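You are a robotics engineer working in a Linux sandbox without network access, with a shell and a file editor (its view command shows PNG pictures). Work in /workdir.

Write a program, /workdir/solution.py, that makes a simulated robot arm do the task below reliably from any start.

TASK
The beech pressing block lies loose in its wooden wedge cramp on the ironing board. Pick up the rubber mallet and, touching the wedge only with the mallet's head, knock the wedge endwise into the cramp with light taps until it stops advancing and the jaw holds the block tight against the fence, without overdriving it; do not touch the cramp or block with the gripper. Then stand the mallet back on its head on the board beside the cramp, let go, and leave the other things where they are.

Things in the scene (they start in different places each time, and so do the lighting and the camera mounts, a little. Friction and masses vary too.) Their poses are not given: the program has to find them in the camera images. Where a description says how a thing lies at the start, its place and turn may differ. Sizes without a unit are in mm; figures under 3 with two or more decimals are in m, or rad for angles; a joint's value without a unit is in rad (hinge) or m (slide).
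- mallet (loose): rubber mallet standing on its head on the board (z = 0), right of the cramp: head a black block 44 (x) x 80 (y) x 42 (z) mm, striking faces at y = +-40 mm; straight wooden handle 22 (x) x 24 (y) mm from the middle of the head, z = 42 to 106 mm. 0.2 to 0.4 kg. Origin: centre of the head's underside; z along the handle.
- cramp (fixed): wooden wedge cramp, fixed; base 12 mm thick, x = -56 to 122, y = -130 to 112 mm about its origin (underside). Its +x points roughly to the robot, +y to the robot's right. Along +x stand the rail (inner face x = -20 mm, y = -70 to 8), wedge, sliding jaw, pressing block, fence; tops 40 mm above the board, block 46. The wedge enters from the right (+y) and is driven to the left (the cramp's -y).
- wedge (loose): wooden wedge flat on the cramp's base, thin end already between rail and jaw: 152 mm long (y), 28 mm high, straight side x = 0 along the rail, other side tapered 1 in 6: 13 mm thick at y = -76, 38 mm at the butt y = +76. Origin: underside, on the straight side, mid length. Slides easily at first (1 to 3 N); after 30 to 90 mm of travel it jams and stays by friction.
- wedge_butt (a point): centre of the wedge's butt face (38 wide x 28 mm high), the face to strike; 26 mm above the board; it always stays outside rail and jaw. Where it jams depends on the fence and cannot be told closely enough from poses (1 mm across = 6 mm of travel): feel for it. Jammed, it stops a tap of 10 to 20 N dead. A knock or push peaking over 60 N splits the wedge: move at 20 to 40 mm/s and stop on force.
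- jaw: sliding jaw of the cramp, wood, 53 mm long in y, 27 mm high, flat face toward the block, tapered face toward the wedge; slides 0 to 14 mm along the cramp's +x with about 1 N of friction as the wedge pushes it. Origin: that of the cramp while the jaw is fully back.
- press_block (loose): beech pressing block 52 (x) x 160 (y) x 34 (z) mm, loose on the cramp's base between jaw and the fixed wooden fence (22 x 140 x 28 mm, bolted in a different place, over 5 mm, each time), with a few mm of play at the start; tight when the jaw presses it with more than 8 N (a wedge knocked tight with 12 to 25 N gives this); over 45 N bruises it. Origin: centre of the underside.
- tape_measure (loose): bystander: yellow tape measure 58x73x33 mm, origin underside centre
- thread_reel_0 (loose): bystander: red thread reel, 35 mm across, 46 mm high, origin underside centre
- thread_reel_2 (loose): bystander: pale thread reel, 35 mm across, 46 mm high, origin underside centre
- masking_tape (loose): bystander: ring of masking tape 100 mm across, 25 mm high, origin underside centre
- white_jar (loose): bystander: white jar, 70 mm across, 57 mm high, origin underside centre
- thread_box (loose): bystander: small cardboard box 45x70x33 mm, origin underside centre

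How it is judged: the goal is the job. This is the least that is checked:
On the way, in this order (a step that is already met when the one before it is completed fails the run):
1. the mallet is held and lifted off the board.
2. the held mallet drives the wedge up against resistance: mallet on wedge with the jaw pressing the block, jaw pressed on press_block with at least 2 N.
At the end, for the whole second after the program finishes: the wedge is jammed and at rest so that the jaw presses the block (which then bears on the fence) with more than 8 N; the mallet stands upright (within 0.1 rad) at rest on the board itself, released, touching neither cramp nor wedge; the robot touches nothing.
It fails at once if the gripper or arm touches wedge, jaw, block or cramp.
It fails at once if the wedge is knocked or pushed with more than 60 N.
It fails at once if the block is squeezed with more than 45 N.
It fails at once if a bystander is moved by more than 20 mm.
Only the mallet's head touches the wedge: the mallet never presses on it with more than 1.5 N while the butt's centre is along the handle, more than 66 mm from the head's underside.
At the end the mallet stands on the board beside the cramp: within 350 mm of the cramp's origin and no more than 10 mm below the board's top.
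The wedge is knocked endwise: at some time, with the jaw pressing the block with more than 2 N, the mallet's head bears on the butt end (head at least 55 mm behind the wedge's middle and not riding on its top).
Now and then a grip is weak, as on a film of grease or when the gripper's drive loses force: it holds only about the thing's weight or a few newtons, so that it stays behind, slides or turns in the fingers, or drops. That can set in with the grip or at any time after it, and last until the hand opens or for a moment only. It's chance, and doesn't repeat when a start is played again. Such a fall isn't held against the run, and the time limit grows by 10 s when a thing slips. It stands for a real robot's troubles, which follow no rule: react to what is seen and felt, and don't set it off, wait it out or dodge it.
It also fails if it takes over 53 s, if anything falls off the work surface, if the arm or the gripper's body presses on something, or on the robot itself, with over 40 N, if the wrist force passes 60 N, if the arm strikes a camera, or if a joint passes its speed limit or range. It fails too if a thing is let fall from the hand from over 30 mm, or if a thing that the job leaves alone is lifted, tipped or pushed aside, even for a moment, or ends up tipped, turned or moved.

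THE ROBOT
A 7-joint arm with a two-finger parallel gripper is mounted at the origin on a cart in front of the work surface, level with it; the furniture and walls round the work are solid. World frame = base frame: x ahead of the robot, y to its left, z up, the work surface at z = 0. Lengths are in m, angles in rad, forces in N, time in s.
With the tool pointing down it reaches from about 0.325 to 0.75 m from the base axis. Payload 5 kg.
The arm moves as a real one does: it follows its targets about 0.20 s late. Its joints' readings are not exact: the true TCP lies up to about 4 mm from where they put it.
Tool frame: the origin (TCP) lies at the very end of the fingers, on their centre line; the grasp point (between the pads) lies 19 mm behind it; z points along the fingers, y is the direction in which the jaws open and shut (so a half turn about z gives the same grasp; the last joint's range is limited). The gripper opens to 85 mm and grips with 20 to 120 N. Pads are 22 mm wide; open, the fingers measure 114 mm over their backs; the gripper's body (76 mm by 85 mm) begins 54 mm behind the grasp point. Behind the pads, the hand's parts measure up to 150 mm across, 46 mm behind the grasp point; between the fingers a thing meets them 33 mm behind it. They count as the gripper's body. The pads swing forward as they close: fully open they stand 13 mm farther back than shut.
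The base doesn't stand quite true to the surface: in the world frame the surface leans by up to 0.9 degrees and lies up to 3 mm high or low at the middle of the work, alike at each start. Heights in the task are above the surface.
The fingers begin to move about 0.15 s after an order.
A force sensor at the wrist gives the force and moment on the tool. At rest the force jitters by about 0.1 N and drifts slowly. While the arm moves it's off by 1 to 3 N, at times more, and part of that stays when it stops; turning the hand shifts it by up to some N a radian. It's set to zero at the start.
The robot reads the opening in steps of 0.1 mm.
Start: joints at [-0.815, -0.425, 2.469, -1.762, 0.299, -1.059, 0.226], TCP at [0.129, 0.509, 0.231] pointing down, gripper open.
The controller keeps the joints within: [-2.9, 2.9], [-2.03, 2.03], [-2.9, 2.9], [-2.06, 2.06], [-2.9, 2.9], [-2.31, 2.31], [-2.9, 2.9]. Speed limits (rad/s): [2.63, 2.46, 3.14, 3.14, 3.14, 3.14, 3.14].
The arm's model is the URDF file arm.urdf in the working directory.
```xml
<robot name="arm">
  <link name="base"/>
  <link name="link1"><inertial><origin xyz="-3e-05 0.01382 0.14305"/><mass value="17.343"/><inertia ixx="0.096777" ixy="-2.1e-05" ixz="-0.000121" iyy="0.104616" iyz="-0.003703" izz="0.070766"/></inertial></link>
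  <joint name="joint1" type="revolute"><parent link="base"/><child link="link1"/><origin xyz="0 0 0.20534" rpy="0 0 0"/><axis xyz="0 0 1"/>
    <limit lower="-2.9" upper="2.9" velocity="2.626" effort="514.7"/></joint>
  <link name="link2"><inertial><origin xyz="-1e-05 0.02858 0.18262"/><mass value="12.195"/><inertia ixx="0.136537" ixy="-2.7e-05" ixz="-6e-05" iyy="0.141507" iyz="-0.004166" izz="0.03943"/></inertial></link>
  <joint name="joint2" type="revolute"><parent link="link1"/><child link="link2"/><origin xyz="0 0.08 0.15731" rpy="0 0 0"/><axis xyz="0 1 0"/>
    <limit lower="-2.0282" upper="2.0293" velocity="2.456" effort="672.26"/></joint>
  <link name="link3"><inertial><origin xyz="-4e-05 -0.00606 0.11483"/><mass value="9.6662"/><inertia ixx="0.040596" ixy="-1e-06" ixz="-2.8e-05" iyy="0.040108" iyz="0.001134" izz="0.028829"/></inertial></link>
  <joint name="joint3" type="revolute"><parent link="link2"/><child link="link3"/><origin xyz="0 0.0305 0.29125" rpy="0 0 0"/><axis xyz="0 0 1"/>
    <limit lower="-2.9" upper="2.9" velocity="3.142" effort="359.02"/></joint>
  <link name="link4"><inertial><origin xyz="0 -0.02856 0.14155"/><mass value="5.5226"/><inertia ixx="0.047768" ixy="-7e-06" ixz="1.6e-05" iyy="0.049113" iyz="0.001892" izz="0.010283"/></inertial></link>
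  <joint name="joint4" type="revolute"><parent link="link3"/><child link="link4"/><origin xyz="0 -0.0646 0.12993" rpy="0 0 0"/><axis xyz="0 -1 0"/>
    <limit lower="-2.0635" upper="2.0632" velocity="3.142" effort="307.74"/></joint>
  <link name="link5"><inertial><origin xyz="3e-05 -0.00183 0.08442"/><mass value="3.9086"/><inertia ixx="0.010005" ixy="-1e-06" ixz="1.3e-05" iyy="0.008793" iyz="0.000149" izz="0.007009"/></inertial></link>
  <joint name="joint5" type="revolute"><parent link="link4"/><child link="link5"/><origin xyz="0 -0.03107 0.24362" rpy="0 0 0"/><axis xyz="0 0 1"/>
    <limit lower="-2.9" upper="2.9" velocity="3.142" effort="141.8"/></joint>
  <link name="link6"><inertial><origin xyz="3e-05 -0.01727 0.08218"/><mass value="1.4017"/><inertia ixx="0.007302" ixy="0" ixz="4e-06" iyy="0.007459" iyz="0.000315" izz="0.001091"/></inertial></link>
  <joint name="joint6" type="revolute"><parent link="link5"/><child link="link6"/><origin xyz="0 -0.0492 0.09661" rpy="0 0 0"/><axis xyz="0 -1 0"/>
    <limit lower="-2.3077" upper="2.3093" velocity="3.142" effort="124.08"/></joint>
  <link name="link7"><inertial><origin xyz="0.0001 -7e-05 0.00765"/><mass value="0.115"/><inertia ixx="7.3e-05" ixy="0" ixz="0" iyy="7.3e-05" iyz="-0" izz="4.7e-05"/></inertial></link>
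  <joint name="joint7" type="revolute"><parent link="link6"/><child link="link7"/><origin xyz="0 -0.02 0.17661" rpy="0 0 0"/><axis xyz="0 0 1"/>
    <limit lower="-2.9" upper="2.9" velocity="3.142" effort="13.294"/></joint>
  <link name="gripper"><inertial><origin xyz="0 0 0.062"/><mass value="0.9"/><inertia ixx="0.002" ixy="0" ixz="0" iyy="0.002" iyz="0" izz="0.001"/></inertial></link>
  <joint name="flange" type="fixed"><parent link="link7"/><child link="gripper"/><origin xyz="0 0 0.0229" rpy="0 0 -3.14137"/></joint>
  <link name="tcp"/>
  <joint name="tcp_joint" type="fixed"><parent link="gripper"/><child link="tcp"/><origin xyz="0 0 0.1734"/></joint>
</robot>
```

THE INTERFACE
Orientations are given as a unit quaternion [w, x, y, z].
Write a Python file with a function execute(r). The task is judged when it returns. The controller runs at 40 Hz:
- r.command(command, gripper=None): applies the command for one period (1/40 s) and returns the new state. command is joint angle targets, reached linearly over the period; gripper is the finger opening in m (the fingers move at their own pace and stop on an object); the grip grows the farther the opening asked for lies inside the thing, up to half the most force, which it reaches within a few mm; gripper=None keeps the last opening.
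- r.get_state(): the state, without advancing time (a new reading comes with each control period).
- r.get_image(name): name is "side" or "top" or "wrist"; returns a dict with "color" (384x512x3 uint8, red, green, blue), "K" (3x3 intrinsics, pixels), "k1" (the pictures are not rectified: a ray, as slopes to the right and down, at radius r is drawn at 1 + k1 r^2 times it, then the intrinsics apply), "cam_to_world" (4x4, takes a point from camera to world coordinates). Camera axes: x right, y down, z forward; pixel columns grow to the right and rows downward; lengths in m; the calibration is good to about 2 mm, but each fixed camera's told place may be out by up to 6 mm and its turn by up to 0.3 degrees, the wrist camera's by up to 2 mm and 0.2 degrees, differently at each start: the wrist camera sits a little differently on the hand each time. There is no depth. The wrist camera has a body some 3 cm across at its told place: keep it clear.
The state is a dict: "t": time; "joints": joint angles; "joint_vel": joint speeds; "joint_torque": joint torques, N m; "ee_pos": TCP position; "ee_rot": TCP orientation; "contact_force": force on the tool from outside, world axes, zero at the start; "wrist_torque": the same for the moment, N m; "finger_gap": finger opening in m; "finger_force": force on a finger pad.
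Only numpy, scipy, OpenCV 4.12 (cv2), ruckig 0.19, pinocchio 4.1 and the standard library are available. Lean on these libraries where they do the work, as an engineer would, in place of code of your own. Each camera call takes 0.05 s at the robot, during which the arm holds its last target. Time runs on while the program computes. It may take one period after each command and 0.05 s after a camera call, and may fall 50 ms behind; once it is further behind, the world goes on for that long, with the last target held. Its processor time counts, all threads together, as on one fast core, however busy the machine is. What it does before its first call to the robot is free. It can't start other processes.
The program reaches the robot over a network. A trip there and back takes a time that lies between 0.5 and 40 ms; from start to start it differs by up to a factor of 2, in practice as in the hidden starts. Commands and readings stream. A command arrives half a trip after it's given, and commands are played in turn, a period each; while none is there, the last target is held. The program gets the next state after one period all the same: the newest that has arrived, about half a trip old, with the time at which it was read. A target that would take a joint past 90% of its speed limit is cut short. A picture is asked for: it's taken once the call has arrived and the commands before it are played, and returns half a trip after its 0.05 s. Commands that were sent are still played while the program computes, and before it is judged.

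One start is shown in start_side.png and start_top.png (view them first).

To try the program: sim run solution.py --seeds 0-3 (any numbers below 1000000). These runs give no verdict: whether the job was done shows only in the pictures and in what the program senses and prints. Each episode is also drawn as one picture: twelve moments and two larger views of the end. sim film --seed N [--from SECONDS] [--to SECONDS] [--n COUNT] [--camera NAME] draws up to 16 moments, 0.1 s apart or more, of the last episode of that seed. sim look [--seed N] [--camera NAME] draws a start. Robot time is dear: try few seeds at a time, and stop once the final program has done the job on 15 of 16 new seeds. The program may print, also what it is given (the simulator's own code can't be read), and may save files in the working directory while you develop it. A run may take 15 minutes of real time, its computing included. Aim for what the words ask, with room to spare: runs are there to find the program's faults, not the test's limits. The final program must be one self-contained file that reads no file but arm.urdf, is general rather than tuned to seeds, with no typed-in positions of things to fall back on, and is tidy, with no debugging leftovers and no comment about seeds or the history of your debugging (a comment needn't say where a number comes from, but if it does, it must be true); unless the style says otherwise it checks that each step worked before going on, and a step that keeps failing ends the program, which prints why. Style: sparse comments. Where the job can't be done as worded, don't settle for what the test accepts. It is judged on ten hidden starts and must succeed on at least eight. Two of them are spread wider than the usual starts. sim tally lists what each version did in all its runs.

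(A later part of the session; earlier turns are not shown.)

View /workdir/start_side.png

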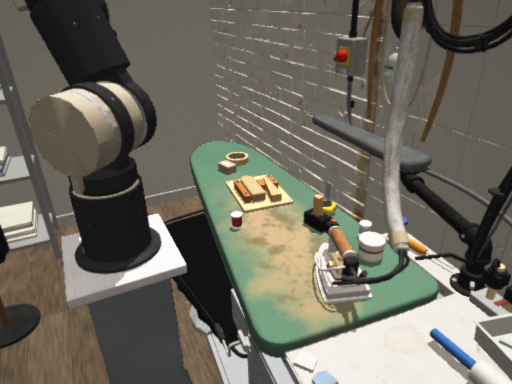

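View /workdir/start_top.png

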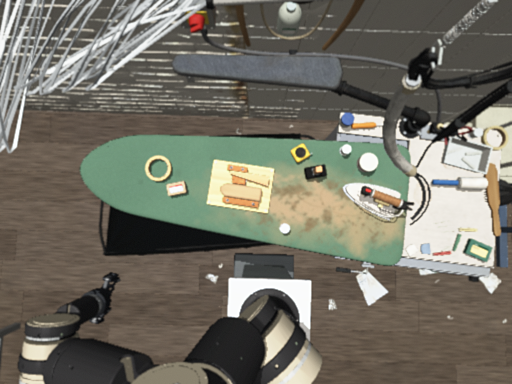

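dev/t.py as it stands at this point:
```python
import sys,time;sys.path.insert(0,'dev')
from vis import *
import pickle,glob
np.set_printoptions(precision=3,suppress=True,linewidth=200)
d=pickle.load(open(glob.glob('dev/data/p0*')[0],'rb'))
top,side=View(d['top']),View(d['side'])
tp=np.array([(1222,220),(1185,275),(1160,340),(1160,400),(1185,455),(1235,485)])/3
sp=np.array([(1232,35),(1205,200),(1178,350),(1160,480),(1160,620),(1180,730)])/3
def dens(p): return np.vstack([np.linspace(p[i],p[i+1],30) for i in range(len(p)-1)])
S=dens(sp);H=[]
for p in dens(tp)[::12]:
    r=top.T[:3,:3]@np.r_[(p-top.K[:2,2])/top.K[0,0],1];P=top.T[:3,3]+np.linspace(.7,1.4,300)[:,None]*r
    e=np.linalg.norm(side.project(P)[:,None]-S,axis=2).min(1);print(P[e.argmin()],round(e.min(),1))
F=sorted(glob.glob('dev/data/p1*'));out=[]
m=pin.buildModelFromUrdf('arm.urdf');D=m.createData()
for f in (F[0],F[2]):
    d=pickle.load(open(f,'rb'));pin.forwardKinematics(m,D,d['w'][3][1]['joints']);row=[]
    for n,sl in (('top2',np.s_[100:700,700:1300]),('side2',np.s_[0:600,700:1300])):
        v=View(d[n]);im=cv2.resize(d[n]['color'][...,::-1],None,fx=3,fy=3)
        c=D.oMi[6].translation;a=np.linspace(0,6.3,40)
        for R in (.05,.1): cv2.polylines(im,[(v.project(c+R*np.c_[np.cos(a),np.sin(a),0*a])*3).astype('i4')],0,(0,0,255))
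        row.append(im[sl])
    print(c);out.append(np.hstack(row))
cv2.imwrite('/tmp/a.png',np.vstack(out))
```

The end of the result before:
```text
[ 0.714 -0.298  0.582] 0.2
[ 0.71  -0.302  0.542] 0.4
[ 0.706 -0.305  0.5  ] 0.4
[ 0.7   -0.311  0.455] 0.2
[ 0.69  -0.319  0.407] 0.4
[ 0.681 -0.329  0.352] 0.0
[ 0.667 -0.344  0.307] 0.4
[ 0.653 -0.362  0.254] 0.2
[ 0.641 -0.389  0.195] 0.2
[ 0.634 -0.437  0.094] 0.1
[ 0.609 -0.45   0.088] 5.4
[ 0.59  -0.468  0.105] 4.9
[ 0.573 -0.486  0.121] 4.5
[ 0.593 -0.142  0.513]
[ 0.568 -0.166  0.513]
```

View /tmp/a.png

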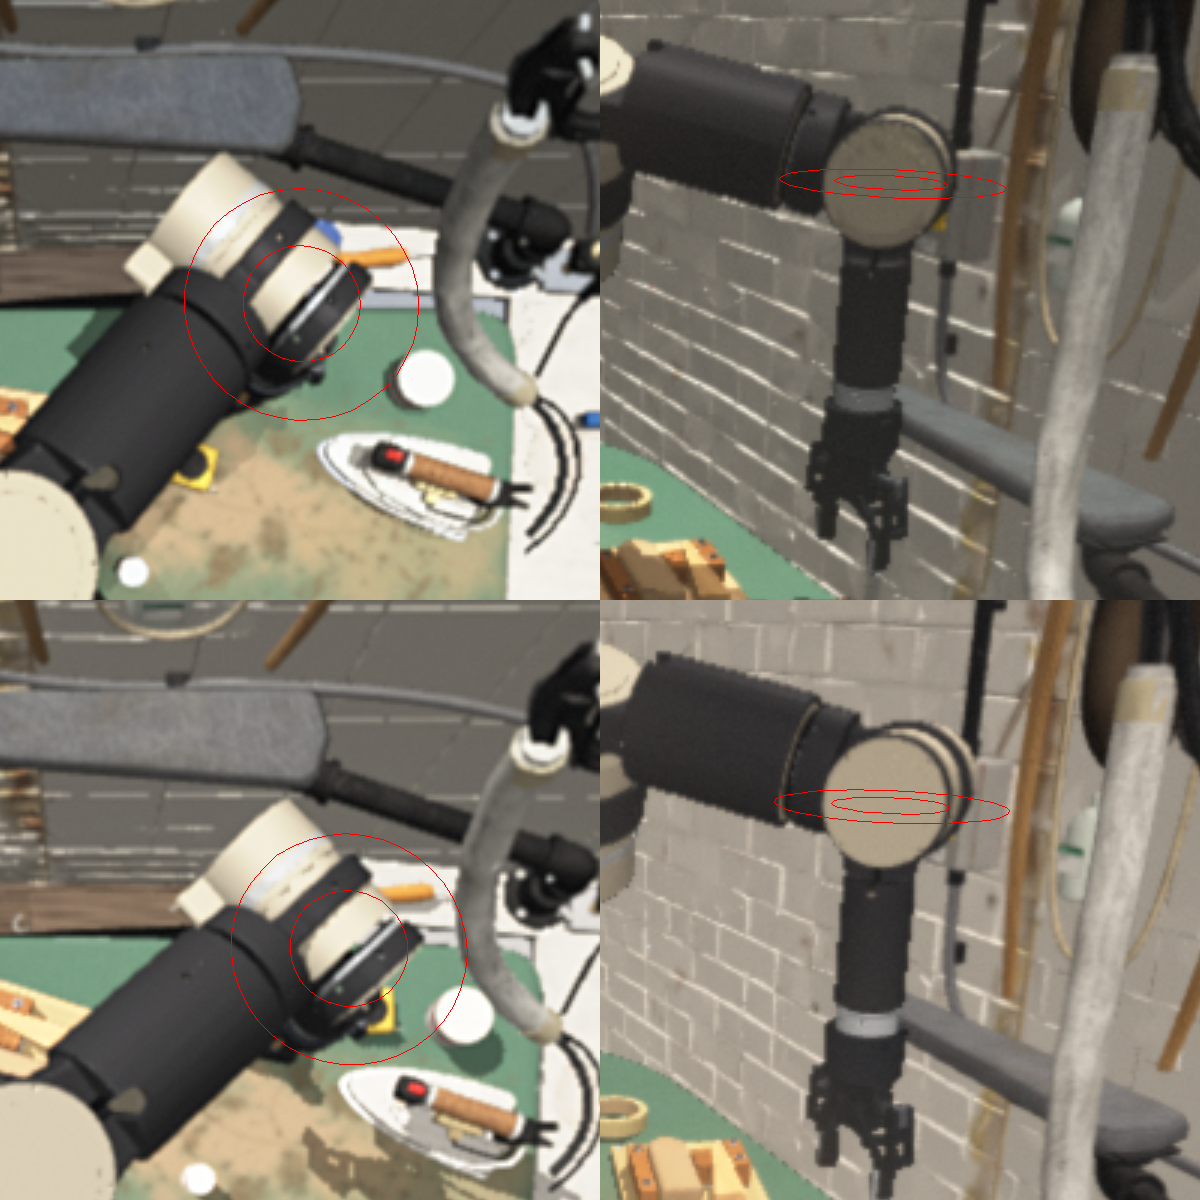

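Create /workdir/solution.py:
```python
"""Knocks the wedge of the cramp tight with the mallet and stands the mallet back on the board."""
import itertools

import cv2
import numpy as np
import pinocchio as pin
from scipy.optimize import least_squares

cv2.setNumThreads(1)
inv, norm = np.linalg.inv, np.linalg.norm

MM = 1e-3
DT = 0.025
LAG = 0.23
JOINT_LIMITS = np.array([2.9, 2.03, 2.9, 2.06, 2.9, 2.31, 2.9])
SHOULDER = -1.25  # Keeps the elbow well under the chain that hangs from the ceiling.

OPEN, READY, SHUT = 0.085, 0.060, 0.010
LOOK_HEIGHT = 0.09
CARRY_HEIGHT = 0.055
STRIKE_X, STRIKE_HEIGHT = -0.004, 0.020
ENTRY_GAP, TAP_GAP = 0.007, 0.004
TAP_FORCE, FIRM_FORCE, STOP_FORCE = 20.0, 16.0, 24.0
TAP_STIFFNESS = 6000.0
LAST_BUTT_Y = 0.009


class Failure(Exception):
    """The job can't go on."""


class Setback(Exception):
    """The mallet has to be put down and taken afresh."""


# ---------------------------------------------------------------- geometry

def frame(p=(0, 0, 0), rot=(0, 0, 0)):
    T = np.eye(4)
    T[:3, :3] = pin.exp3(np.array(rot, float))
    T[:3, 3] = p
    return T


def flat(x, y, z, yaw=0.0):
    return frame((x, y, z), (0, 0, yaw))


def up(z):
    return flat(0, 0, z)


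def apply(T, points):
    return np.asarray(points, float) @ T[:3, :3].T + T[:3, 3]


def nudge(T, x):
    return T @ frame(x[:3], x[3:6])


def blend(A, B, s):
    T = frame(rot=s * pin.log3(B[:3, :3] @ A[:3, :3].T)) @ A
    T[:3, 3] = A[:3, 3] + s * (B[:3, 3] - A[:3, 3])
    return T


def turn_between(A, B):
    return norm(pin.log3(A[:3, :3].T @ B[:3, :3]))


def yaw_of(T):
    return np.arctan2(T[1, 0], T[0, 0])


def tilt_of(T):
    return np.arccos(min(T[2, 2], 1.0))


def ease(u):
    u = np.clip(u, 0, 1)
    return u ** 3 * (10 - 15 * u + 6 * u * u)


def box(xs, ys, zs, chamfer=0.0):
    corners = np.array(list(itertools.product(xs, ys, zs)), float)
    inward = -chamfer * np.sign(corners - corners.mean(0))
    return MM * np.unique(np.vstack([corners + inward * (1 - e) for e in np.eye(3)]), axis=0)


def grid(centre, half, step, z):
    xs, ys = (c + step * np.arange(-round(h / step), round(h / step) + 1) for c, h in zip(centre, half))
    return np.stack(np.broadcast_arrays(xs[:, None], ys, z), -1)


def grasp(pitch):
    """The tool in the mallet's frame; the jaws shut along the blow, so that it bears on the pads' faces."""
    return frame((0, 0, 0.081), (0, np.pi - pitch, 0)) @ up(0.019)


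def strike_pose(y, tilt=0.0):
    """The mallet in the cramp's frame, its face meeting the wedge's top edge at y; tilt raises its tail."""
    return frame((STRIKE_X, y, 0.040), (tilt, 0, 0)) @ flat(0, 0.040, STRIKE_HEIGHT - 0.040)


def under_head(mallet, points, margin):
    """Which points lie within the head's outline, and how far above its underside they are."""
    local = apply(inv(mallet), points)
    return np.all(np.abs(local[:, :2]) < np.array([0.022, 0.040]) + margin, axis=1), local[:, 2]


HEAD = box((-22, 22), (-40, 40), (0, 42), 2)
HANDLE = box((-11, 11), (-12, 12), (42, 106), 2)
BASE = box((-56, 122), (-130, 112), (0, 12))
BASE_MIDDLE, BASE_END = BASE.mean(0), BASE[:, 1].max()
BLOCK_TOP = grid((0.068, 0), (0.036, 0.080), 0.004, 0.046).reshape(-1, 3)
# Screw heads in the cramp's frame; the last two move with the fence.
SCREWS = MM * np.array([[-46, -120, 12.3], [-46, 102, 12.3], [112, -120, 12.3], [112, 102, 12.3],
                        [-31, -54.6, 41], [-31, -9.6, 41], [95, -50, 41], [95, 50, 41]])
GREEN, ORANGE = (100, 145, 105), (215, 120, 60)
MALLET_LOOK = [(HEAD, (15, 15, 15)), (HANDLE, (200, 160, 110))]
CRAMP_LOOK = [(BASE, (250, 225, 155)), (box((-42, -20), (-70, 8), (12, 40)), ORANGE),
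              (box((3, 30), (-45, 8), (12, 39)), ORANGE), (box((84, 106), (-70, 70), (12, 40)), ORANGE),
              (box((32, 84), (-75, 80), (12, 46)), (230, 190, 135))]


# ---------------------------------------------------------------- vision

class View:
    def __init__(self, shot):
        self.K, self.k1, self.T = shot["K"], shot["k1"], shot["cam_to_world"]
        self.rgb = shot["color"].astype(np.float32)
        log = np.log(self.rgb + 6)
        self.light = log[..., 1].copy()
        self.blueness = cv2.GaussianBlur(log[..., 2] - log[..., 0], (0, 0), 0.7)

    def project(self, points):
        p = (points - self.T[:3, 3]) @ self.T[:3, :3]
        x = p[..., :2] / p[..., 2:]
        x = x * (1 + self.k1 * np.minimum((x * x).sum(-1, keepdims=True), 1.5))
        return x * np.diag(self.K)[:2] + self.K[:2, 2]

    def onto_plane(self, points, z):
        eye = self.T[:3, 3]
        return (eye + (points - eye) * (z - eye[2]) / (points[:, 2:] - eye[2]))[:, :2]


def sample(image, pixels):
    return cv2.remap(image, pixels.astype(np.float32), None, cv2.INTER_LINEAR, borderMode=cv2.BORDER_REPLICATE)


def match(view, look, cells, yaws, allowed=True):
    """The upright pose among cells and yaws at which a painted model is most like the picture, and its score."""
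    step, middle, rim = cells[1, 0, 0] - cells[0, 0, 0], cells.mean((0, 1)), 0.014
    n = int((norm(look[0][0][:, :2], axis=1).max() + 2 * rim) / step)
    wider = grid(middle, step * (np.array(cells.shape[:2]) // 2 + n), step, middle[2])
    picture = np.sqrt(sample(view.rgb, view.project(wider)))
    best, best_score = None, -np.inf
    for yaw in yaws:
        template = np.full((2 * n + 1, 2 * n + 1, 3), GREEN, np.float32)
        painted = np.zeros(template.shape[:2], np.uint8)
        for solid, colour in look:
            corners = view.onto_plane(apply(flat(*middle[:2], 0, yaw), solid), middle[2])
            outline = cv2.convexHull(np.round(16 * ((corners - middle[:2]) / step + n)[:, ::-1]).astype(np.int32))
            cv2.fillConvexPoly(template, outline, colour, cv2.LINE_8, 4)
            cv2.fillConvexPoly(painted, outline, 1, cv2.LINE_8, 4)
        x, y, w, h = cv2.boundingRect(cv2.dilate(painted, np.ones((2 * round(rim / step) + 1,) * 2)))
        score = cv2.matchTemplate(picture, np.sqrt(template[y:y + h, x:x + w]), cv2.TM_CCOEFF_NORMED)
        score = np.where(allowed, score[y:y + cells.shape[0], x:x + cells.shape[1]], -1)
        if score.max() > best_score:
            best, best_score = flat(*cells.reshape(-1, 3)[score.argmax(), :2], 0, yaw), score.max()
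    return best, best_score


def board_mask(view, cells):
    red, green, blue = cv2.split(sample(view.rgb, view.project(cells)))
    cloth = ((green > 1.1 * red) & (green > 1.1 * blue) & (green > 40)).astype(np.uint8)
    cloth = cv2.findNonZero(cv2.morphologyEx(cloth, cv2.MORPH_OPEN, np.ones((3, 3))))
    if cloth is None:
        raise Failure("the board is not in sight")
    return cv2.fillConvexPoly(np.zeros(red.shape, np.uint8), cv2.convexHull(cloth), 1) > 0


def find_bystanders(view, cramp, mallet):
    """Points on top of the things right of the cramp, and points off the board, in the cramp's frame."""
    cells = grid((0.50, 0), (0.30, 0.60), 0.004, 0.025)
    board = board_mask(view, cells)
    local = apply(inv(cramp), cells)
    near = (local[..., 1] > BASE_END + 0.008) & (norm(local, axis=-1) < 0.50)
    vacated = under_head(mallet, cells.reshape(-1, 3), 0.012)[0].reshape(board.shape)
    red, green, blue = cv2.split(np.log(sample(view.rgb, view.project(cells)) + 6))
    # Cloth, scorch mark and shadow all lie on one line in these two colour ratios.
    redness, blueness = red - green, blue - green
    plain = board & near & ~vacated
    odd = blueness - np.median(blueness[plain])
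    for limit in (0.15, 0.08):
        cloth = plain & (np.abs(odd) < limit)
        odd = blueness - np.polyval(np.polyfit(redness[cloth], blueness[cloth], 1), redness)
    things = cv2.morphologyEx((plain & (np.abs(odd) > 0.11)).astype(np.uint8), cv2.MORPH_OPEN, np.ones((2, 2)))
    count, labels = cv2.connectedComponents(cv2.morphologyEx(things, cv2.MORPH_CLOSE, np.ones((3, 3))))
    for label in range(1, count):
        thing = labels == label
        yellow, small = np.mean(odd[thing] < -0.3) > 0.3, thing.sum() < 130
        local[thing, 2] = 0.033 if yellow else 0.046 if small else 0.057
    return local[labels > 0], local[near & ~board]


def fit_cramp(view, guess):
    grey = view.blueness > np.percentile(view.blueness, 90) - 0.35
    _, _, stats, spots = cv2.connectedComponentsWithStats(grey.astype(np.uint8))
    w, h, area = stats[:, 2:].T
    spots = spots[(area > 30) & (area < 450) & (area > 0.6 * w * h) & (np.maximum(w, h) < 1.5 * np.minimum(w, h))]
    offsets = spots[None] - view.project(apply(guess, SCREWS))[:, None]
    shifts = [s for s in offsets.reshape(-1, 2) if norm(s) < 45]
    if not shifts:
        return None
    gaps = min((norm(offsets - s, axis=2) for s in shifts), key=lambda g: np.minimum(g.min(1), 20).sum())
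    seen, found = gaps.min(1) < 20, spots[gaps.argmin(1)]

    def errors(x):
        screws = SCREWS.copy()
        screws[6:, 0] += x[6]
        return (view.project(apply(nudge(guess, x), screws)) - found)[seen]

    def residuals(x):
        return np.r_[errors(x).ravel() / 0.4, x[[2, 3, 4, 6]] / (0.005, 0.01, 0.01, 0.003)]

    while seen.sum() >= 5:
        x = least_squares(residuals, np.zeros(7), method="lm").x
        misses = norm(errors(x), axis=1)
        if misses.max() < 1.5:
            return nudge(guess, x)
        seen[np.flatnonzero(seen)[misses.argmax()]] = False
    return None


def find_butt(view, cramp):
    """The butt's y in the cramp's frame, and how well the wedge's outline shows there (0 to 1)."""
    ys = np.arange(0.005, 0.125, 0.0005)
    edges = (((-17, 0), (15, 0), (0, 1)), ((-18, -152), (-9, -152), (0, -1)),
             ((17.5, -3), (-6.5, -147), (1, -1 / 6)))
    score = 0
    for start, end, normal in edges:
        points = MM * np.linspace((*start, 40), (*end, 40), 24) + ys[:, None, None] * (0, 1, 0)
        outside, inside = (view.project(apply(cramp, points + s * MM * np.array([*normal, 0]))) for s in (1.2, -1.2))
        hue, shade = (np.abs(sample(image, outside) - sample(image, inside)) for image in (view.blueness, view.light))
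        score += np.tanh(hue / 0.15 + shade / 0.6).mean(1) / len(edges)
    return ys[score.argmax()], score.max()


def silhouette(view, T, solid):
    """Model points along the solid's outline, their outward normals in the picture, and the outline."""
    pixels = view.project(apply(T, solid)).astype(np.float32)
    ring = cv2.convexHull(pixels, returnPoints=False).ravel()
    points, normals = [], []
    for a, b in zip(ring, np.roll(ring, -1)):
        along = pixels[b] - pixels[a]
        length = norm(along)
        if length > 10:
            normal = np.array([along[1], -along[0]]) / length
            shares = np.arange(3, length - 2, 4)[:, None] / length
            points.extend(solid[a] + shares * (solid[b] - solid[a]))
            normals.extend([normal * np.sign(normal @ (pixels[a] - pixels.mean(0)))] * len(shares))
    return np.array(points), np.array(normals), pixels[ring]


def find_edges(view, T, points, normals, image, reach, least):
    """Where the image rises most along each normal, and whether that rise is an edge."""
    steps = np.linspace(-reach, reach, 29)
    line = view.project(apply(T, points))[:, None] + steps[:, None] * normals[:, None]
    rise = sample(image, line + normals[:, None]) - sample(image, line - normals[:, None])
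    best = np.arange(len(points)), (rise * (1 - 0.3 * (steps / reach) ** 2)).argmax(1)
    return line[best], rise[best] > least


def fit_mallet(view, guess, slack):
    """The mallet's pose and the share of its outline that fits; slack is the guess's spread in shift and turn."""
    # Log images ignore shadows while searching; linear ones place the edges without bias.
    coarse = (view.light, 0.15), (view.blueness, 0.1)
    fine = (view.rgb[..., 1].copy(), 5), (view.rgb[..., 2] - view.rgb[..., 0], 6)
    x = np.zeros(6)
    for reach, (dark, wood) in ((14, coarse), (8, coarse), (4, coarse), (2.5, fine)):
        T = nudge(guess, x)
        *head, _ = silhouette(view, T, HEAD)
        *handle, cover = silhouette(view, T, HANDLE)
        showing = [cv2.pointPolygonTest(cover, tuple(p), True) < -4 for p in view.project(apply(T, head[0]))]
        found = [(*part, *find_edges(view, T, *part, image, reach, least))
                 for part, (image, least) in (([a[showing] for a in head], dark), (handle, wood))]
        points, normals, edges, good = (np.concatenate(column) for column in zip(*found))

        def errors(x):
            return ((view.project(apply(nudge(guess, x), points)) - edges) * normals).sum(1)

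        for _ in range(3):
            weight = good * 0.5 / np.hypot(1, errors(x) / (0.25 * reach))
            x = least_squares(lambda x: np.r_[weight * errors(x), x / slack], x, method="lm", max_nfev=3).x
    return nudge(guess, x), np.mean(good & (np.abs(errors(x)) < 1.5))


# ---------------------------------------------------------------- arm

class Arm:
    def __init__(self, robot):
        self.model = pin.buildModelFromUrdf("arm.urdf")
        self.data = self.model.createData()
        self.tcp = self.model.getFrameId("tcp")
        self.robot = robot
        self.state = robot.get_state()
        self.q = np.array(self.state["joints"])
        self.target = self.fk(self.q)
        self.mount = inv(self.target) @ robot.get_image("wrist")["cam_to_world"]

    @property
    def force(self):
        return np.array(self.state["contact_force"])

    @property
    def tool(self):
        return self.fk(np.array(self.state["joints"]))

    def fk(self, q):
        pin.framesForwardKinematics(self.model, self.data, q)
        return self.data.oMf[self.tcp].homogeneous.copy()

    def ik(self, T, seed):
        """Joint angles for T and their least room to a limit, which is negative if T is out of reach."""
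        q = seed.copy()
        q[1] = SHOULDER
        for _ in range(40):
            now = self.fk(q)
            error = np.r_[T[:3, 3] - now[:3, 3], pin.log3(T[:3, :3] @ now[:3, :3].T)]
            if np.abs(error).max() < 1e-6:
                return q, (JOINT_LIMITS - np.abs(q)).min()
            J = pin.computeFrameJacobian(self.model, self.data, q, self.tcp, pin.LOCAL_WORLD_ALIGNED)
            J[:, 1] = 0
            change = J.T @ np.linalg.solve(J @ J.T + 1e-5 * np.eye(6), error)
            q += change / max(1.0, np.abs(change).max() / 0.3)
        return q, -1.0

    def solve(self, T, seed):
        q, room = self.ik(T, seed)
        if room < 0.01:
            raise Failure(f"{T[:3, 3].round(3)} is out of reach")
        return q

    def step(self, T=None, opening=None):
        if T is not None:
            self.q, self.target = self.solve(T, self.q), T
        self.state = self.robot.command(self.q, gripper=opening)

    def wait(self, seconds, until=lambda: False):
        for _ in range(round(seconds / DT)):
            if until():
                return
            self.step()

    def settle(self, within=0.001):
        self.wait(0.6, lambda: norm(self.state["ee_pos"] - self.target[:3, 3]) < within
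                  and turn_between(self.tool, self.target) < 10 * within)

    def swing_to(self, T):
        """From the start: drops the elbow, then turns about the base."""
        start = self.q
        low = self.solve(up(-0.04) @ self.target, start)
        seed = low.copy()
        seed[0] += np.arctan2(T[1, 3], T[0, 3]) - np.arctan2(self.target[1, 3], self.target[0, 3])
        end = self.solve(T, seed)
        for t in DT * np.arange(1, 97):
            self.q = start + (low - start) * ease(t / 1.4) + (end - low) * ease((t - 0.6) / 1.8)
            self.step()
        self.target = T

    def move(self, T, speed=0.4, watch=lambda: None):
        """A straight move that backs off if it meets something."""
        start, rest = self.target, self.force
        length = norm(T[:3, 3] - start[:3, 3])
        time = max(1.875 * length / speed, np.sqrt(5.8 * length / 1.2), 1.875 * turn_between(start, T) / 1.3, DT)
        count = int(np.ceil(time / DT))
        for i in range(1, count + 1):
            self.step(blend(start, T, ease(i / count)))
            watch()
            if norm(self.force - rest) > 15:
                self.step(blend(start, T, ease((i - 1.5 * LAG / DT) / count)))
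                self.settle()
                raise Setback("something is in the way")

    def feel_down(self, depth):
        """Creeps down until the load is taken from the hand; says whether it was."""
        start, speed = self.target, 0.004
        rest = []
        for t in np.arange(DT, depth / speed + LAG, DT):
            self.step(up(-min(speed * t, depth)) @ start)
            if len(rest) < 6:
                rest.append(self.force[2])
            elif self.force[2] > np.median(rest) + 2.0:
                self.step(up(self.state["ee_pos"][2] - start[2, 3]) @ start)
                return True
        return False

    def look(self, from_tool=False):
        view = View(self.robot.get_image("wrist"))
        if from_tool:
            view.T = self.mount
        return view


# ---------------------------------------------------------------- job

class Job:
    """Poses of the mallet are kept in the cramp's frame, whose z = 0 is the board's top."""

    def __init__(self, robot):
        self.arm = Arm(robot)
        self.cramp = self.mallet = self.butt = None
        self.bystanders = self.off_board = None
        self.hold = None
        self.pitch = 0.0
        self.tight = False

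    def run(self):
        self.survey()
        for _ in range(7):
            try:
                if self.hold is not None:
                    self.set_down()
                self.find_mallet()
                if self.tight and self.is_parked():
                    self.confirm_wedge()
                    return
                self.pick_up()
                if not self.tight:
                    self.drive_wedge()
            except Setback as reason:
                print(f"{self.arm.state['t']:.1f} s: {reason}; trying again")
        raise Failure("too many setbacks")

    def survey(self):
        top = View(self.arm.robot.get_image("top"))
        cells = grid((0.53, 0.05), (0.24, 0.42), 0.005, 0.02)
        rough, score = match(top, CRAMP_LOOK, cells, np.pi + np.arange(-0.9, 0.91, 0.1))
        if score < 0.45:
            raise Failure("the cramp is not in sight")
        rough, _ = match(top, CRAMP_LOOK, grid(rough[:2, 3], (0.012, 0.012), 0.002, 0.02),
                         yaw_of(rough) + np.arange(-0.08, 0.081, 0.02))
        allowed = board_mask(top, cells) & (apply(inv(rough), cells)[..., 1] > BASE_END)
        mallet, score = match(top, MALLET_LOOK, cells, np.pi + np.arange(-1.5, 1.6, 0.2), allowed)
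        if score < 0.4:
            raise Failure("the mallet is not in sight")

        self.arm.swing_to(rough @ flat(0.02, 0, 0.125) @ grasp(0))
        for shift in (0.02, -0.02, None):
            self.arm.settle()
            view = self.arm.look()
            self.cramp = fit_cramp(view, rough)
            if self.cramp is not None:
                self.butt, score = find_butt(view, self.cramp)
                if score > 0.55:
                    break
            if shift is None:
                raise Failure("the cramp and its wedge can't be made out")
            self.arm.move(rough @ flat(0.02 + shift, shift, 0.11) @ grasp(0))

        # The cramp ties the top camera's picture to the wrist camera's.
        seen_from_top = self.cramp.copy()
        seen_from_top[:3, 3] += apply(rough, BASE_MIDDLE) - apply(self.cramp, BASE_MIDDLE)
        self.bystanders, self.off_board = find_bystanders(top, seen_from_top, mallet)
        self.mallet = self.standing(inv(seen_from_top) @ mallet)

    @staticmethod
    def standing(mallet):
        yaw = (yaw_of(mallet) + np.pi / 2) % np.pi - np.pi / 2
        return flat(*mallet[:2, 3], 0, yaw)

    def choose_pitch(self):
        """Leans the hand about the jaws' axis if the arm can't fold enough to work upright."""
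        poses = [self.mallet, up(LOOK_HEIGHT) @ self.mallet, strike_pose(LAST_BUTT_Y), strike_pose(BASE_END + 0.02)]

        def room(pitch):
            return min(0.08, *(self.arm.ik(self.cramp @ T @ grasp(pitch), self.arm.q)[1] for T in poses))

        self.pitch = max((0.0, 0.1, 0.2, 0.3, 0.4), key=room)

    def find_mallet(self):
        self.choose_pitch()
        last = self.standing(self.mallet)
        self.arm.step(opening=OPEN)
        for height, spread, turn in ((LOOK_HEIGHT, 0.04, 0.4), (LOOK_HEIGHT + 0.05, 0.13, 1.6)):
            self.rise_to(height)
            self.arm.move(self.cramp @ up(height) @ last @ grasp(self.pitch))
            self.arm.settle()
            view, world = self.arm.look(), self.cramp @ last
            guess, _ = match(view, MALLET_LOOK, grid(world[:2, 3], (spread, spread), 0.003, 0.02),
                             yaw_of(world) + np.arange(-turn, turn + 0.01, 0.1))
            guess = self.cramp @ self.standing(inv(self.cramp) @ guess)
            found, support = fit_mallet(view, guess, (0.01, 0.01, 0.01, 0.2, 0.2, 0.2))
            self.mallet = inv(self.cramp) @ found
            if tilt_of(self.mallet) < 0.06 and self.mallet[2, 3] < 0.006:
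                found, _ = fit_mallet(view, self.cramp @ self.standing(self.mallet), (0.01, 0.01, MM, MM, MM, 0.2))
                self.mallet = inv(self.cramp) @ found
            if support > 0.7 and tilt_of(self.mallet) < 0.5:
                return
        raise Failure("the mallet is not to be seen standing on its head")

    def rise_to(self, height):
        """Goes straight up until the hand is that far above where it grasps a standing mallet."""
        lack = height + grasp(0)[2, 3] - (inv(self.cramp) @ self.arm.target)[2, 3]
        if lack > 0.01:
            self.arm.move(up(lack) @ self.arm.target)

    def pick_up(self):
        arm = self.arm
        self.choose_pitch()
        above = self.cramp @ self.mallet @ up(LOOK_HEIGHT - 0.025) @ grasp(self.pitch)
        arm.step(opening=READY)
        if turn_between(above, arm.target) > 0.25 or norm(above[:2, 3] - arm.target[:2, 3]) > 0.012:
            arm.move(above)
        arm.move(self.cramp @ self.mallet @ grasp(self.pitch), speed=0.17)
        arm.settle()
        self.hold = inv(grasp(self.pitch))
        arm.step(opening=SHUT)
        arm.wait(0.8, lambda: arm.state["finger_force"] > 40)
        arm.wait(0.1)
        self.watch_grip()
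        self.hold = self.check_hold(0.008)
        self.bring(up(CARRY_HEIGHT) @ self.standing(self.mallet), speed=0.15)
        arm.settle(0.003)
        self.hold = self.check_hold()

    def in_hand(self):
        return 0.018 < self.arm.state["finger_gap"] < 0.040

    def watch_presence(self):
        if not self.in_hand():
            self.mallet = inv(self.cramp) @ self.arm.tool @ self.hold
            self.let_go()
            raise Setback("the mallet is not in the hand")

    def watch_grip(self):
        self.watch_presence()
        if self.arm.state["finger_force"] < 20 or self.arm.state["finger_gap"] > 0.027:
            raise Setback("the grip is weak")

    def see_hold(self, slides=(0.0,)):
        """The mallet in the tool's frame, or None if it isn't near any of the given slides."""
        view = self.arm.look(from_tool=True)
        fits = [fit_mallet(view, self.hold @ up(-slide), (0.005, 0.003, 0.008, 0.05, 0.15, 0.03)) for slide in slides]
        hold, support = max(fits, key=lambda fit: fit[1])
        return hold if support > 0.6 else None

    def check_hold(self, allowed=0.003):
        hold = self.see_hold()
        if hold is None or norm(hold[:3, 3] - self.hold[:3, 3]) > allowed or turn_between(hold, self.hold) > 20 * allowed:
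            raise Setback("the mallet has moved in the hand")
        return hold

    def tool_for(self, mallet):
        return self.cramp @ mallet @ inv(self.hold)

    def held_pose(self):
        return inv(self.cramp) @ self.arm.target @ self.hold

    def bring(self, mallet, speed=0.2, watch=None):
        self.arm.move(self.tool_for(mallet), speed, watch or self.watch_grip)

    def carry_over(self, goal, least=0.0, watch=None):
        """Takes the mallet to above goal, as low as what lies on the way allows."""
        start, tops = self.held_pose(), np.vstack([self.bystanders, BLOCK_TOP])
        height = max(start[2, 3], least)
        for s in np.linspace(0, 1, 16):
            below, _ = under_head(blend(self.standing(start), self.standing(goal), s), tops, 0.008)
            height = max(height, tops[below, 2].max(initial=-1) + 0.012)
        if height > start[2, 3] + 0.004:
            self.bring(up(height - start[2, 3]) @ start, watch=watch)
        self.bring(up(height - goal[2, 3]) @ goal, watch=watch)
        self.arm.settle(0.002)

    def clearing_tilt(self, y):
        """The least tilt at which the mallet's tail clears whatever stands behind the wedge."""
        for tilt in np.arange(0, 0.65, 0.1):
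            below, rise = under_head(strike_pose(y, tilt), self.bystanders, 0.008)
            if not np.any(below & (rise > -0.004)):
                return tilt
        raise Failure("there is no room for the mallet behind the wedge")

    def drive_wedge(self):
        y = self.butt + ENTRY_GAP
        tilt = self.clearing_tilt(y)
        self.carry_over(strike_pose(y, tilt), CARRY_HEIGHT)
        self.hold = self.check_hold()
        self.bring(strike_pose(y, tilt), speed=0.08)
        self.arm.settle()
        self.check_hold()

        aim, last_firm = self.butt + 0.002, None
        for count in itertools.count(1):
            y, peak, reached = self.tap(y, aim, tilt)
            if peak > 6 or count % 2 == 0:
                self.check_hold()
                self.butt = min(self.butt, reached + peak / (3 * TAP_STIFFNESS))
            if peak > FIRM_FORCE:
                if last_firm is not None and last_firm - reached < 0.0004:
                    self.tight = True
                    print(f"the wedge stopped after {count} taps, the last of {peak:.0f} N")
                    return
                last_firm = reached
            if reached < LAST_BUTT_Y or count > 60:
                raise Failure("the wedge does not jam")
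            if tilt > 0 and peak < 6 and self.clearing_tilt(y) == 0:
                tilt = 0.0
                self.bring(strike_pose(y))
                self.arm.settle()
            # Each tap goes only so much deeper as would bring a dead stop up to the wanted force.
            aim -= (TAP_FORCE - max(peak, 2.0)) / TAP_STIFFNESS

    def tap(self, start, aim, tilt):
        """One stroke from start to aim and back; returns where it ends, its peak force and how far it got."""
        forces, depths = [], []

        def go(y):
            self.arm.step(self.tool_for(strike_pose(y, tilt)))
            self.watch_grip()
            forces.append(self.arm.force @ self.cramp[:3, 1])
            depths.append((inv(self.cramp) @ self.arm.tool @ self.hold @ inv(strike_pose(0, tilt)))[1, 3])
            return max(forces) - np.median(forces[:5])

        y, peak = start, 0.0
        try:
            for y in [*np.linspace(start, aim, int(np.ceil((start - aim) / (0.035 * DT))) + 1)[1:], aim, aim]:
                peak = go(y)
                if peak > STOP_FORCE:
                    break
            turned = y
            for i in itertools.count():
                end = turned + TAP_GAP + (peak / TAP_STIFFNESS if peak > 6 else 0)
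                if y >= end and i * DT > (2 * LAG if peak > 6 else LAG):
                    return y, peak, min(depths)
                y = min(end, y + 0.05 * DT)
                peak = go(y)
        except Setback:
            self.arm.move(self.cramp @ flat(0, ENTRY_GAP, 0) @ inv(self.cramp) @ self.arm.target)
            raise

    def is_free(self, mallet, margin):
        clear_of_cramp = apply(mallet, HEAD)[:, 1].min() > BASE_END + margin
        return (clear_of_cramp and norm(mallet[:2, 3]) < 0.35 - 2 * margin
                and not under_head(mallet, self.bystanders, margin)[0].any()
                and not under_head(mallet, self.off_board, margin)[0].any())

    def is_parked(self):
        return tilt_of(self.mallet) < 0.06 and self.mallet[2, 3] < 0.006 and self.is_free(self.mallet, 0.003)

    def free_spot(self):
        here = self.standing(self.held_pose())
        shifts = grid((0, 0), (0.20, 0.20), 0.008, 0.0).reshape(-1, 3)
        for shift in shifts[np.argsort(norm(shifts, axis=1))]:
            spot = flat(*shift) @ here
            if self.is_free(spot, 0.016) and self.arm.ik(self.tool_for(spot), self.arm.q)[1] > 0.04:
                return spot
        raise Failure("there is no free place for the mallet")

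    def refresh_hold(self):
        """Follows the mallet wherever it has slid in the hand; says whether it was seen."""
        hold = self.see_hold()
        if hold is None or norm(hold[:3, 3] - self.hold[:3, 3]) > 0.002:
            hold = self.see_hold(np.arange(-0.008, 0.045, 0.008))
        self.watch_presence()
        if hold is not None:
            self.hold = hold
        return hold is not None

    def set_down(self):
        self.arm.settle(0.002)
        self.refresh_hold()
        spot = self.free_spot()
        self.carry_over(spot, watch=self.watch_presence)
        doubt = 0.003 if self.refresh_hold() else 0.025
        if self.held_pose()[2, 3] > doubt:
            self.bring(up(doubt) @ spot, speed=0.08, watch=self.watch_presence)
            self.arm.settle(0.0005)
        if not self.arm.feel_down(doubt + 0.005):
            self.refresh_hold()
            if self.held_pose()[2, 3] > 0.003:
                raise Setback("the mallet has not met the board")
        self.mallet = spot
        self.let_go()

    def let_go(self):
        self.hold = None
        self.arm.step(opening=OPEN)
        self.arm.wait(1.0, lambda: self.arm.state["finger_gap"] > READY)

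    def confirm_wedge(self):
        self.rise_to(0.12)
        self.arm.move(self.cramp @ flat(0.01, 0, 0.12) @ grasp(self.pitch))
        self.arm.settle()
        butt, score = find_butt(self.arm.look(), self.cramp)
        if score > 0.55 and abs(butt - self.butt) > 0.006:
            raise Failure(f"the wedge is seen {(butt - self.butt) / MM:.0f} mm from where it was felt to stop")


def execute(r):
    try:
        Job(r).run()
    except (Failure, Setback) as reason:
        print(f"stopped: {reason}")
    else:
        print("done: the wedge is tight and the mallet stands beside the cramp")
```

```bash
cd /workdir; cat > dev/trace.py <<'E'

TAG='s'
def _wrap(cls,name,show):
    f=getattr(cls,name)
    def g(self,*a,**k):
        out=f(self,*a,**k)
        try: show(self,a,out)
        except Exception as e: print('trace',name,e)
        return out
    setattr(cls,name,g)
_t=lambda j:f"{j.arm.state['t']:.1f}"
_p=lambda T:f"{(T[:3,3]*1e3).round(1)} {(pin.log3(T[:3,:3])*57.3).round(1)}"
_taps=[]
_wrap(Job,'survey',lambda j,a,o:print(_t(j),'cramp',(j.cramp[:3,3]*1e3).round(1),(j.cramp[:2,2]*57.3).round(2),'butt',round(j.butt*1e3,1),'mallet',_p(j.mallet),len(j.bystanders)))
_wrap(Job,'find_mallet',lambda j,a,o:print(_t(j),'found',_p(j.mallet),'pitch',j.pitch))
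_wrap(Job,'pick_up',lambda j,a,o:print(_t(j),'picked',_p(grasp(j.pitch)@j.hold),'Fz',j.arm.force[2].round(1)))
_wrap(Job,'tap',lambda j,a,o:_taps.append(f"{o[2]*1e3:.1f}:{o[1]:.0f}"+(f"/t{a[2]:.1f}" if a[2] else '')))
def _flush(j,a,o):
    if _taps: print(_t(j),'taps',' '.join(_taps)); _taps.clear()
_wrap(Job,'free_spot',lambda j,a,o:(_flush(j,a,o),print(_t(j),'spot',_p(o),'hold',_p(grasp(j.pitch)@j.hold))))
_J=[]
_wrap(Job,'__init__',lambda j,a,o:_J.append(j))
_wrap(Arm,'feel_down',lambda s,a,o:print(_t(_J[-1]),'touch',o,'z',round((inv(_J[-1].cramp)@s.tool@_J[-1].hold)[2,3]*1e3,1)))
_fb=find_butt
def find_butt(v,c):
    o=_fb(v,c);print('  butt seen',round(o[0]*1e3,1),round(float(o[1]),2),'felt',_J[-1].butt and round(_J[-1].butt*1e3,1));return o
_fm=fit_mallet;_sup=[]
def fit_mallet(*a):
    o=_fm(*a);_sup.append(o[1]);return o
_ex0=execute
def execute(r):
    try: _ex0(r)
    finally:
        _flush(_J[-1],0,0);print('support',np.round(_sup[:3],2),'min',np.round(min(_sup,default=0),2));_sup.clear()
E
cat > dev/go.sh <<'E'
#!/bin/bash
cd /workdir; cat solution.py $2 dev/trace.py dev/rec.py > dev/traced.py; sim run dev/traced.py --seeds $1
E
chmod +x dev/go.sh
cat > dev/t.py <<'E'
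import sys,time;sys.path.insert(0,'.')
from solution import *
import pickle,glob
np.set_printoptions(precision=1,suppress=True,linewidth=200)
for f in sorted(glob.glob('dev/data/p1*')):
    d=pickle.load(open(f,'rb'));v=View(d['top']);cells=grid((.53,.05),(.24,.42),.005,.02)
    C,s=match(v,CRAMP_LOOK,cells,np.pi+np.arange(-.9,.91,.1));C,_=match(v,CRAMP_LOOK,grid(C[:2,3],(.012,.012),.002,.02),yaw_of(C)+np.arange(-.08,.081,.02))
    M,s2=match(v,MALLET_LOOK,cells,np.pi+np.arange(-1.5,1.6,.2),board_mask(v,cells)&(apply(inv(C),cells)[...,1]>BASE_END))
    c=fit_cramp(View(d['w'][0][0]),C);print(s,s2,C[:3,3]*1e3,c[:3,3]*1e3,(yaw_of(C)-yaw_of(c))*57.3)
    for w in d['w'][2:]:
        v=View(w[0]);G,_=match(v,MALLET_LOOK,grid(M[:2,3],(.04,.04),.003,.02),yaw_of(M)+np.arange(-.4,.41,.1))
        m,sup=fit_mallet(v,G,(.01,.01,.01,.2,.2,.2));m=inv(c)@m;print('   ',m[:3,3]*1e3,tilt_of(m)*57.3,sup,(inv(C)@M)[:3,3]*1e3)
d=pickle.load(open(glob.glob('dev/data/p0*')[0],'rb'));out=[]
for i in [1,2,3,4,5,6]+list(range(9,33)):
    t=dict(d['top']);t['color']=cv2.imread(f'pics/look_{i}.png')[...,::-1].copy();v=View(t)
    C,s=match(v,CRAMP_LOOK,cells,np.pi+np.arange(-.9,.91,.1));C,_=match(v,CRAMP_LOOK,grid(C[:2,3],(.012,.012),.002,.02),yaw_of(C)+np.arange(-.08,.081,.02))
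    M,s2=match(v,MALLET_LOOK,cells,np.pi+np.arange(-1.5,1.6,.2),board_mask(v,cells)&(apply(inv(C),cells)[...,1]>BASE_END))
    B,O=find_bystanders(v,C,M);im=cv2.resize(t['color'][...,::-1],None,fx=2,fy=2)
    for P in (B,O):
        Q=P.copy();Q[:,2]=.025
        for p,h in zip(v.project(apply(C,Q))*2+.5,P[:,2]): im[int(p[1]),int(p[0])]={33:(255,0,0),46:(0,0,255),57:(255,0,255)}.get(round(h*1e3),(0,255,255))
    cv2.polylines(im,[cv2.convexHull((v.project(apply(C@strike_pose(.1),HEAD))*2+.5).astype('i4'))],1,(0,0,255))
    out.append(im[250:510,460:780])
cv2.imwrite('/tmp/a.png',np.vstack([np.hstack(out[i:i+6]) for i in range(0,30,6)]))
E
python3 dev/t.py
```

View /tmp/a.png

```text
New file created successfully at /workdir/solution.py
```

```text
0.8286042 0.6798131 [542. 112.   0.] [537.1 113.5  -1.7] -0.15292183193403414
    [-82.8 265.7  -5.4] 0.39863013574883077 0.96875 [-86.6 266.6   0. ]
    [-83.3 265.9  -4.5] 0.35910339458656443 0.9166666666666666 [-86.6 266.6   0. ]
0.7213491 0.6385216 [594.  82.   0.] [592.2  90.3  -1. ] 0.5663460919220452
    [ 45.4 236.9  -6. ] 0.9049034287384896 0.956989247311828 [ 49.7 240.4   0. ]
    [ 44.6 237.3  -4.7] 0.8301818123190444 0.9583333333333334 [ 49.7 240.4   0. ]
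0.75729305 0.6855345 [570. 138.   0.] [573.  139.1  -2.7] 0.5251344997164024
    [-85.9 306.8  -5.3] 0.3102767894989348 1.0 [-85.9 311.5   0. ]
    [-86.3 306.7  -4.7] 0.2003277188604929 1.0 [-85.9 311.5   0. ]
```

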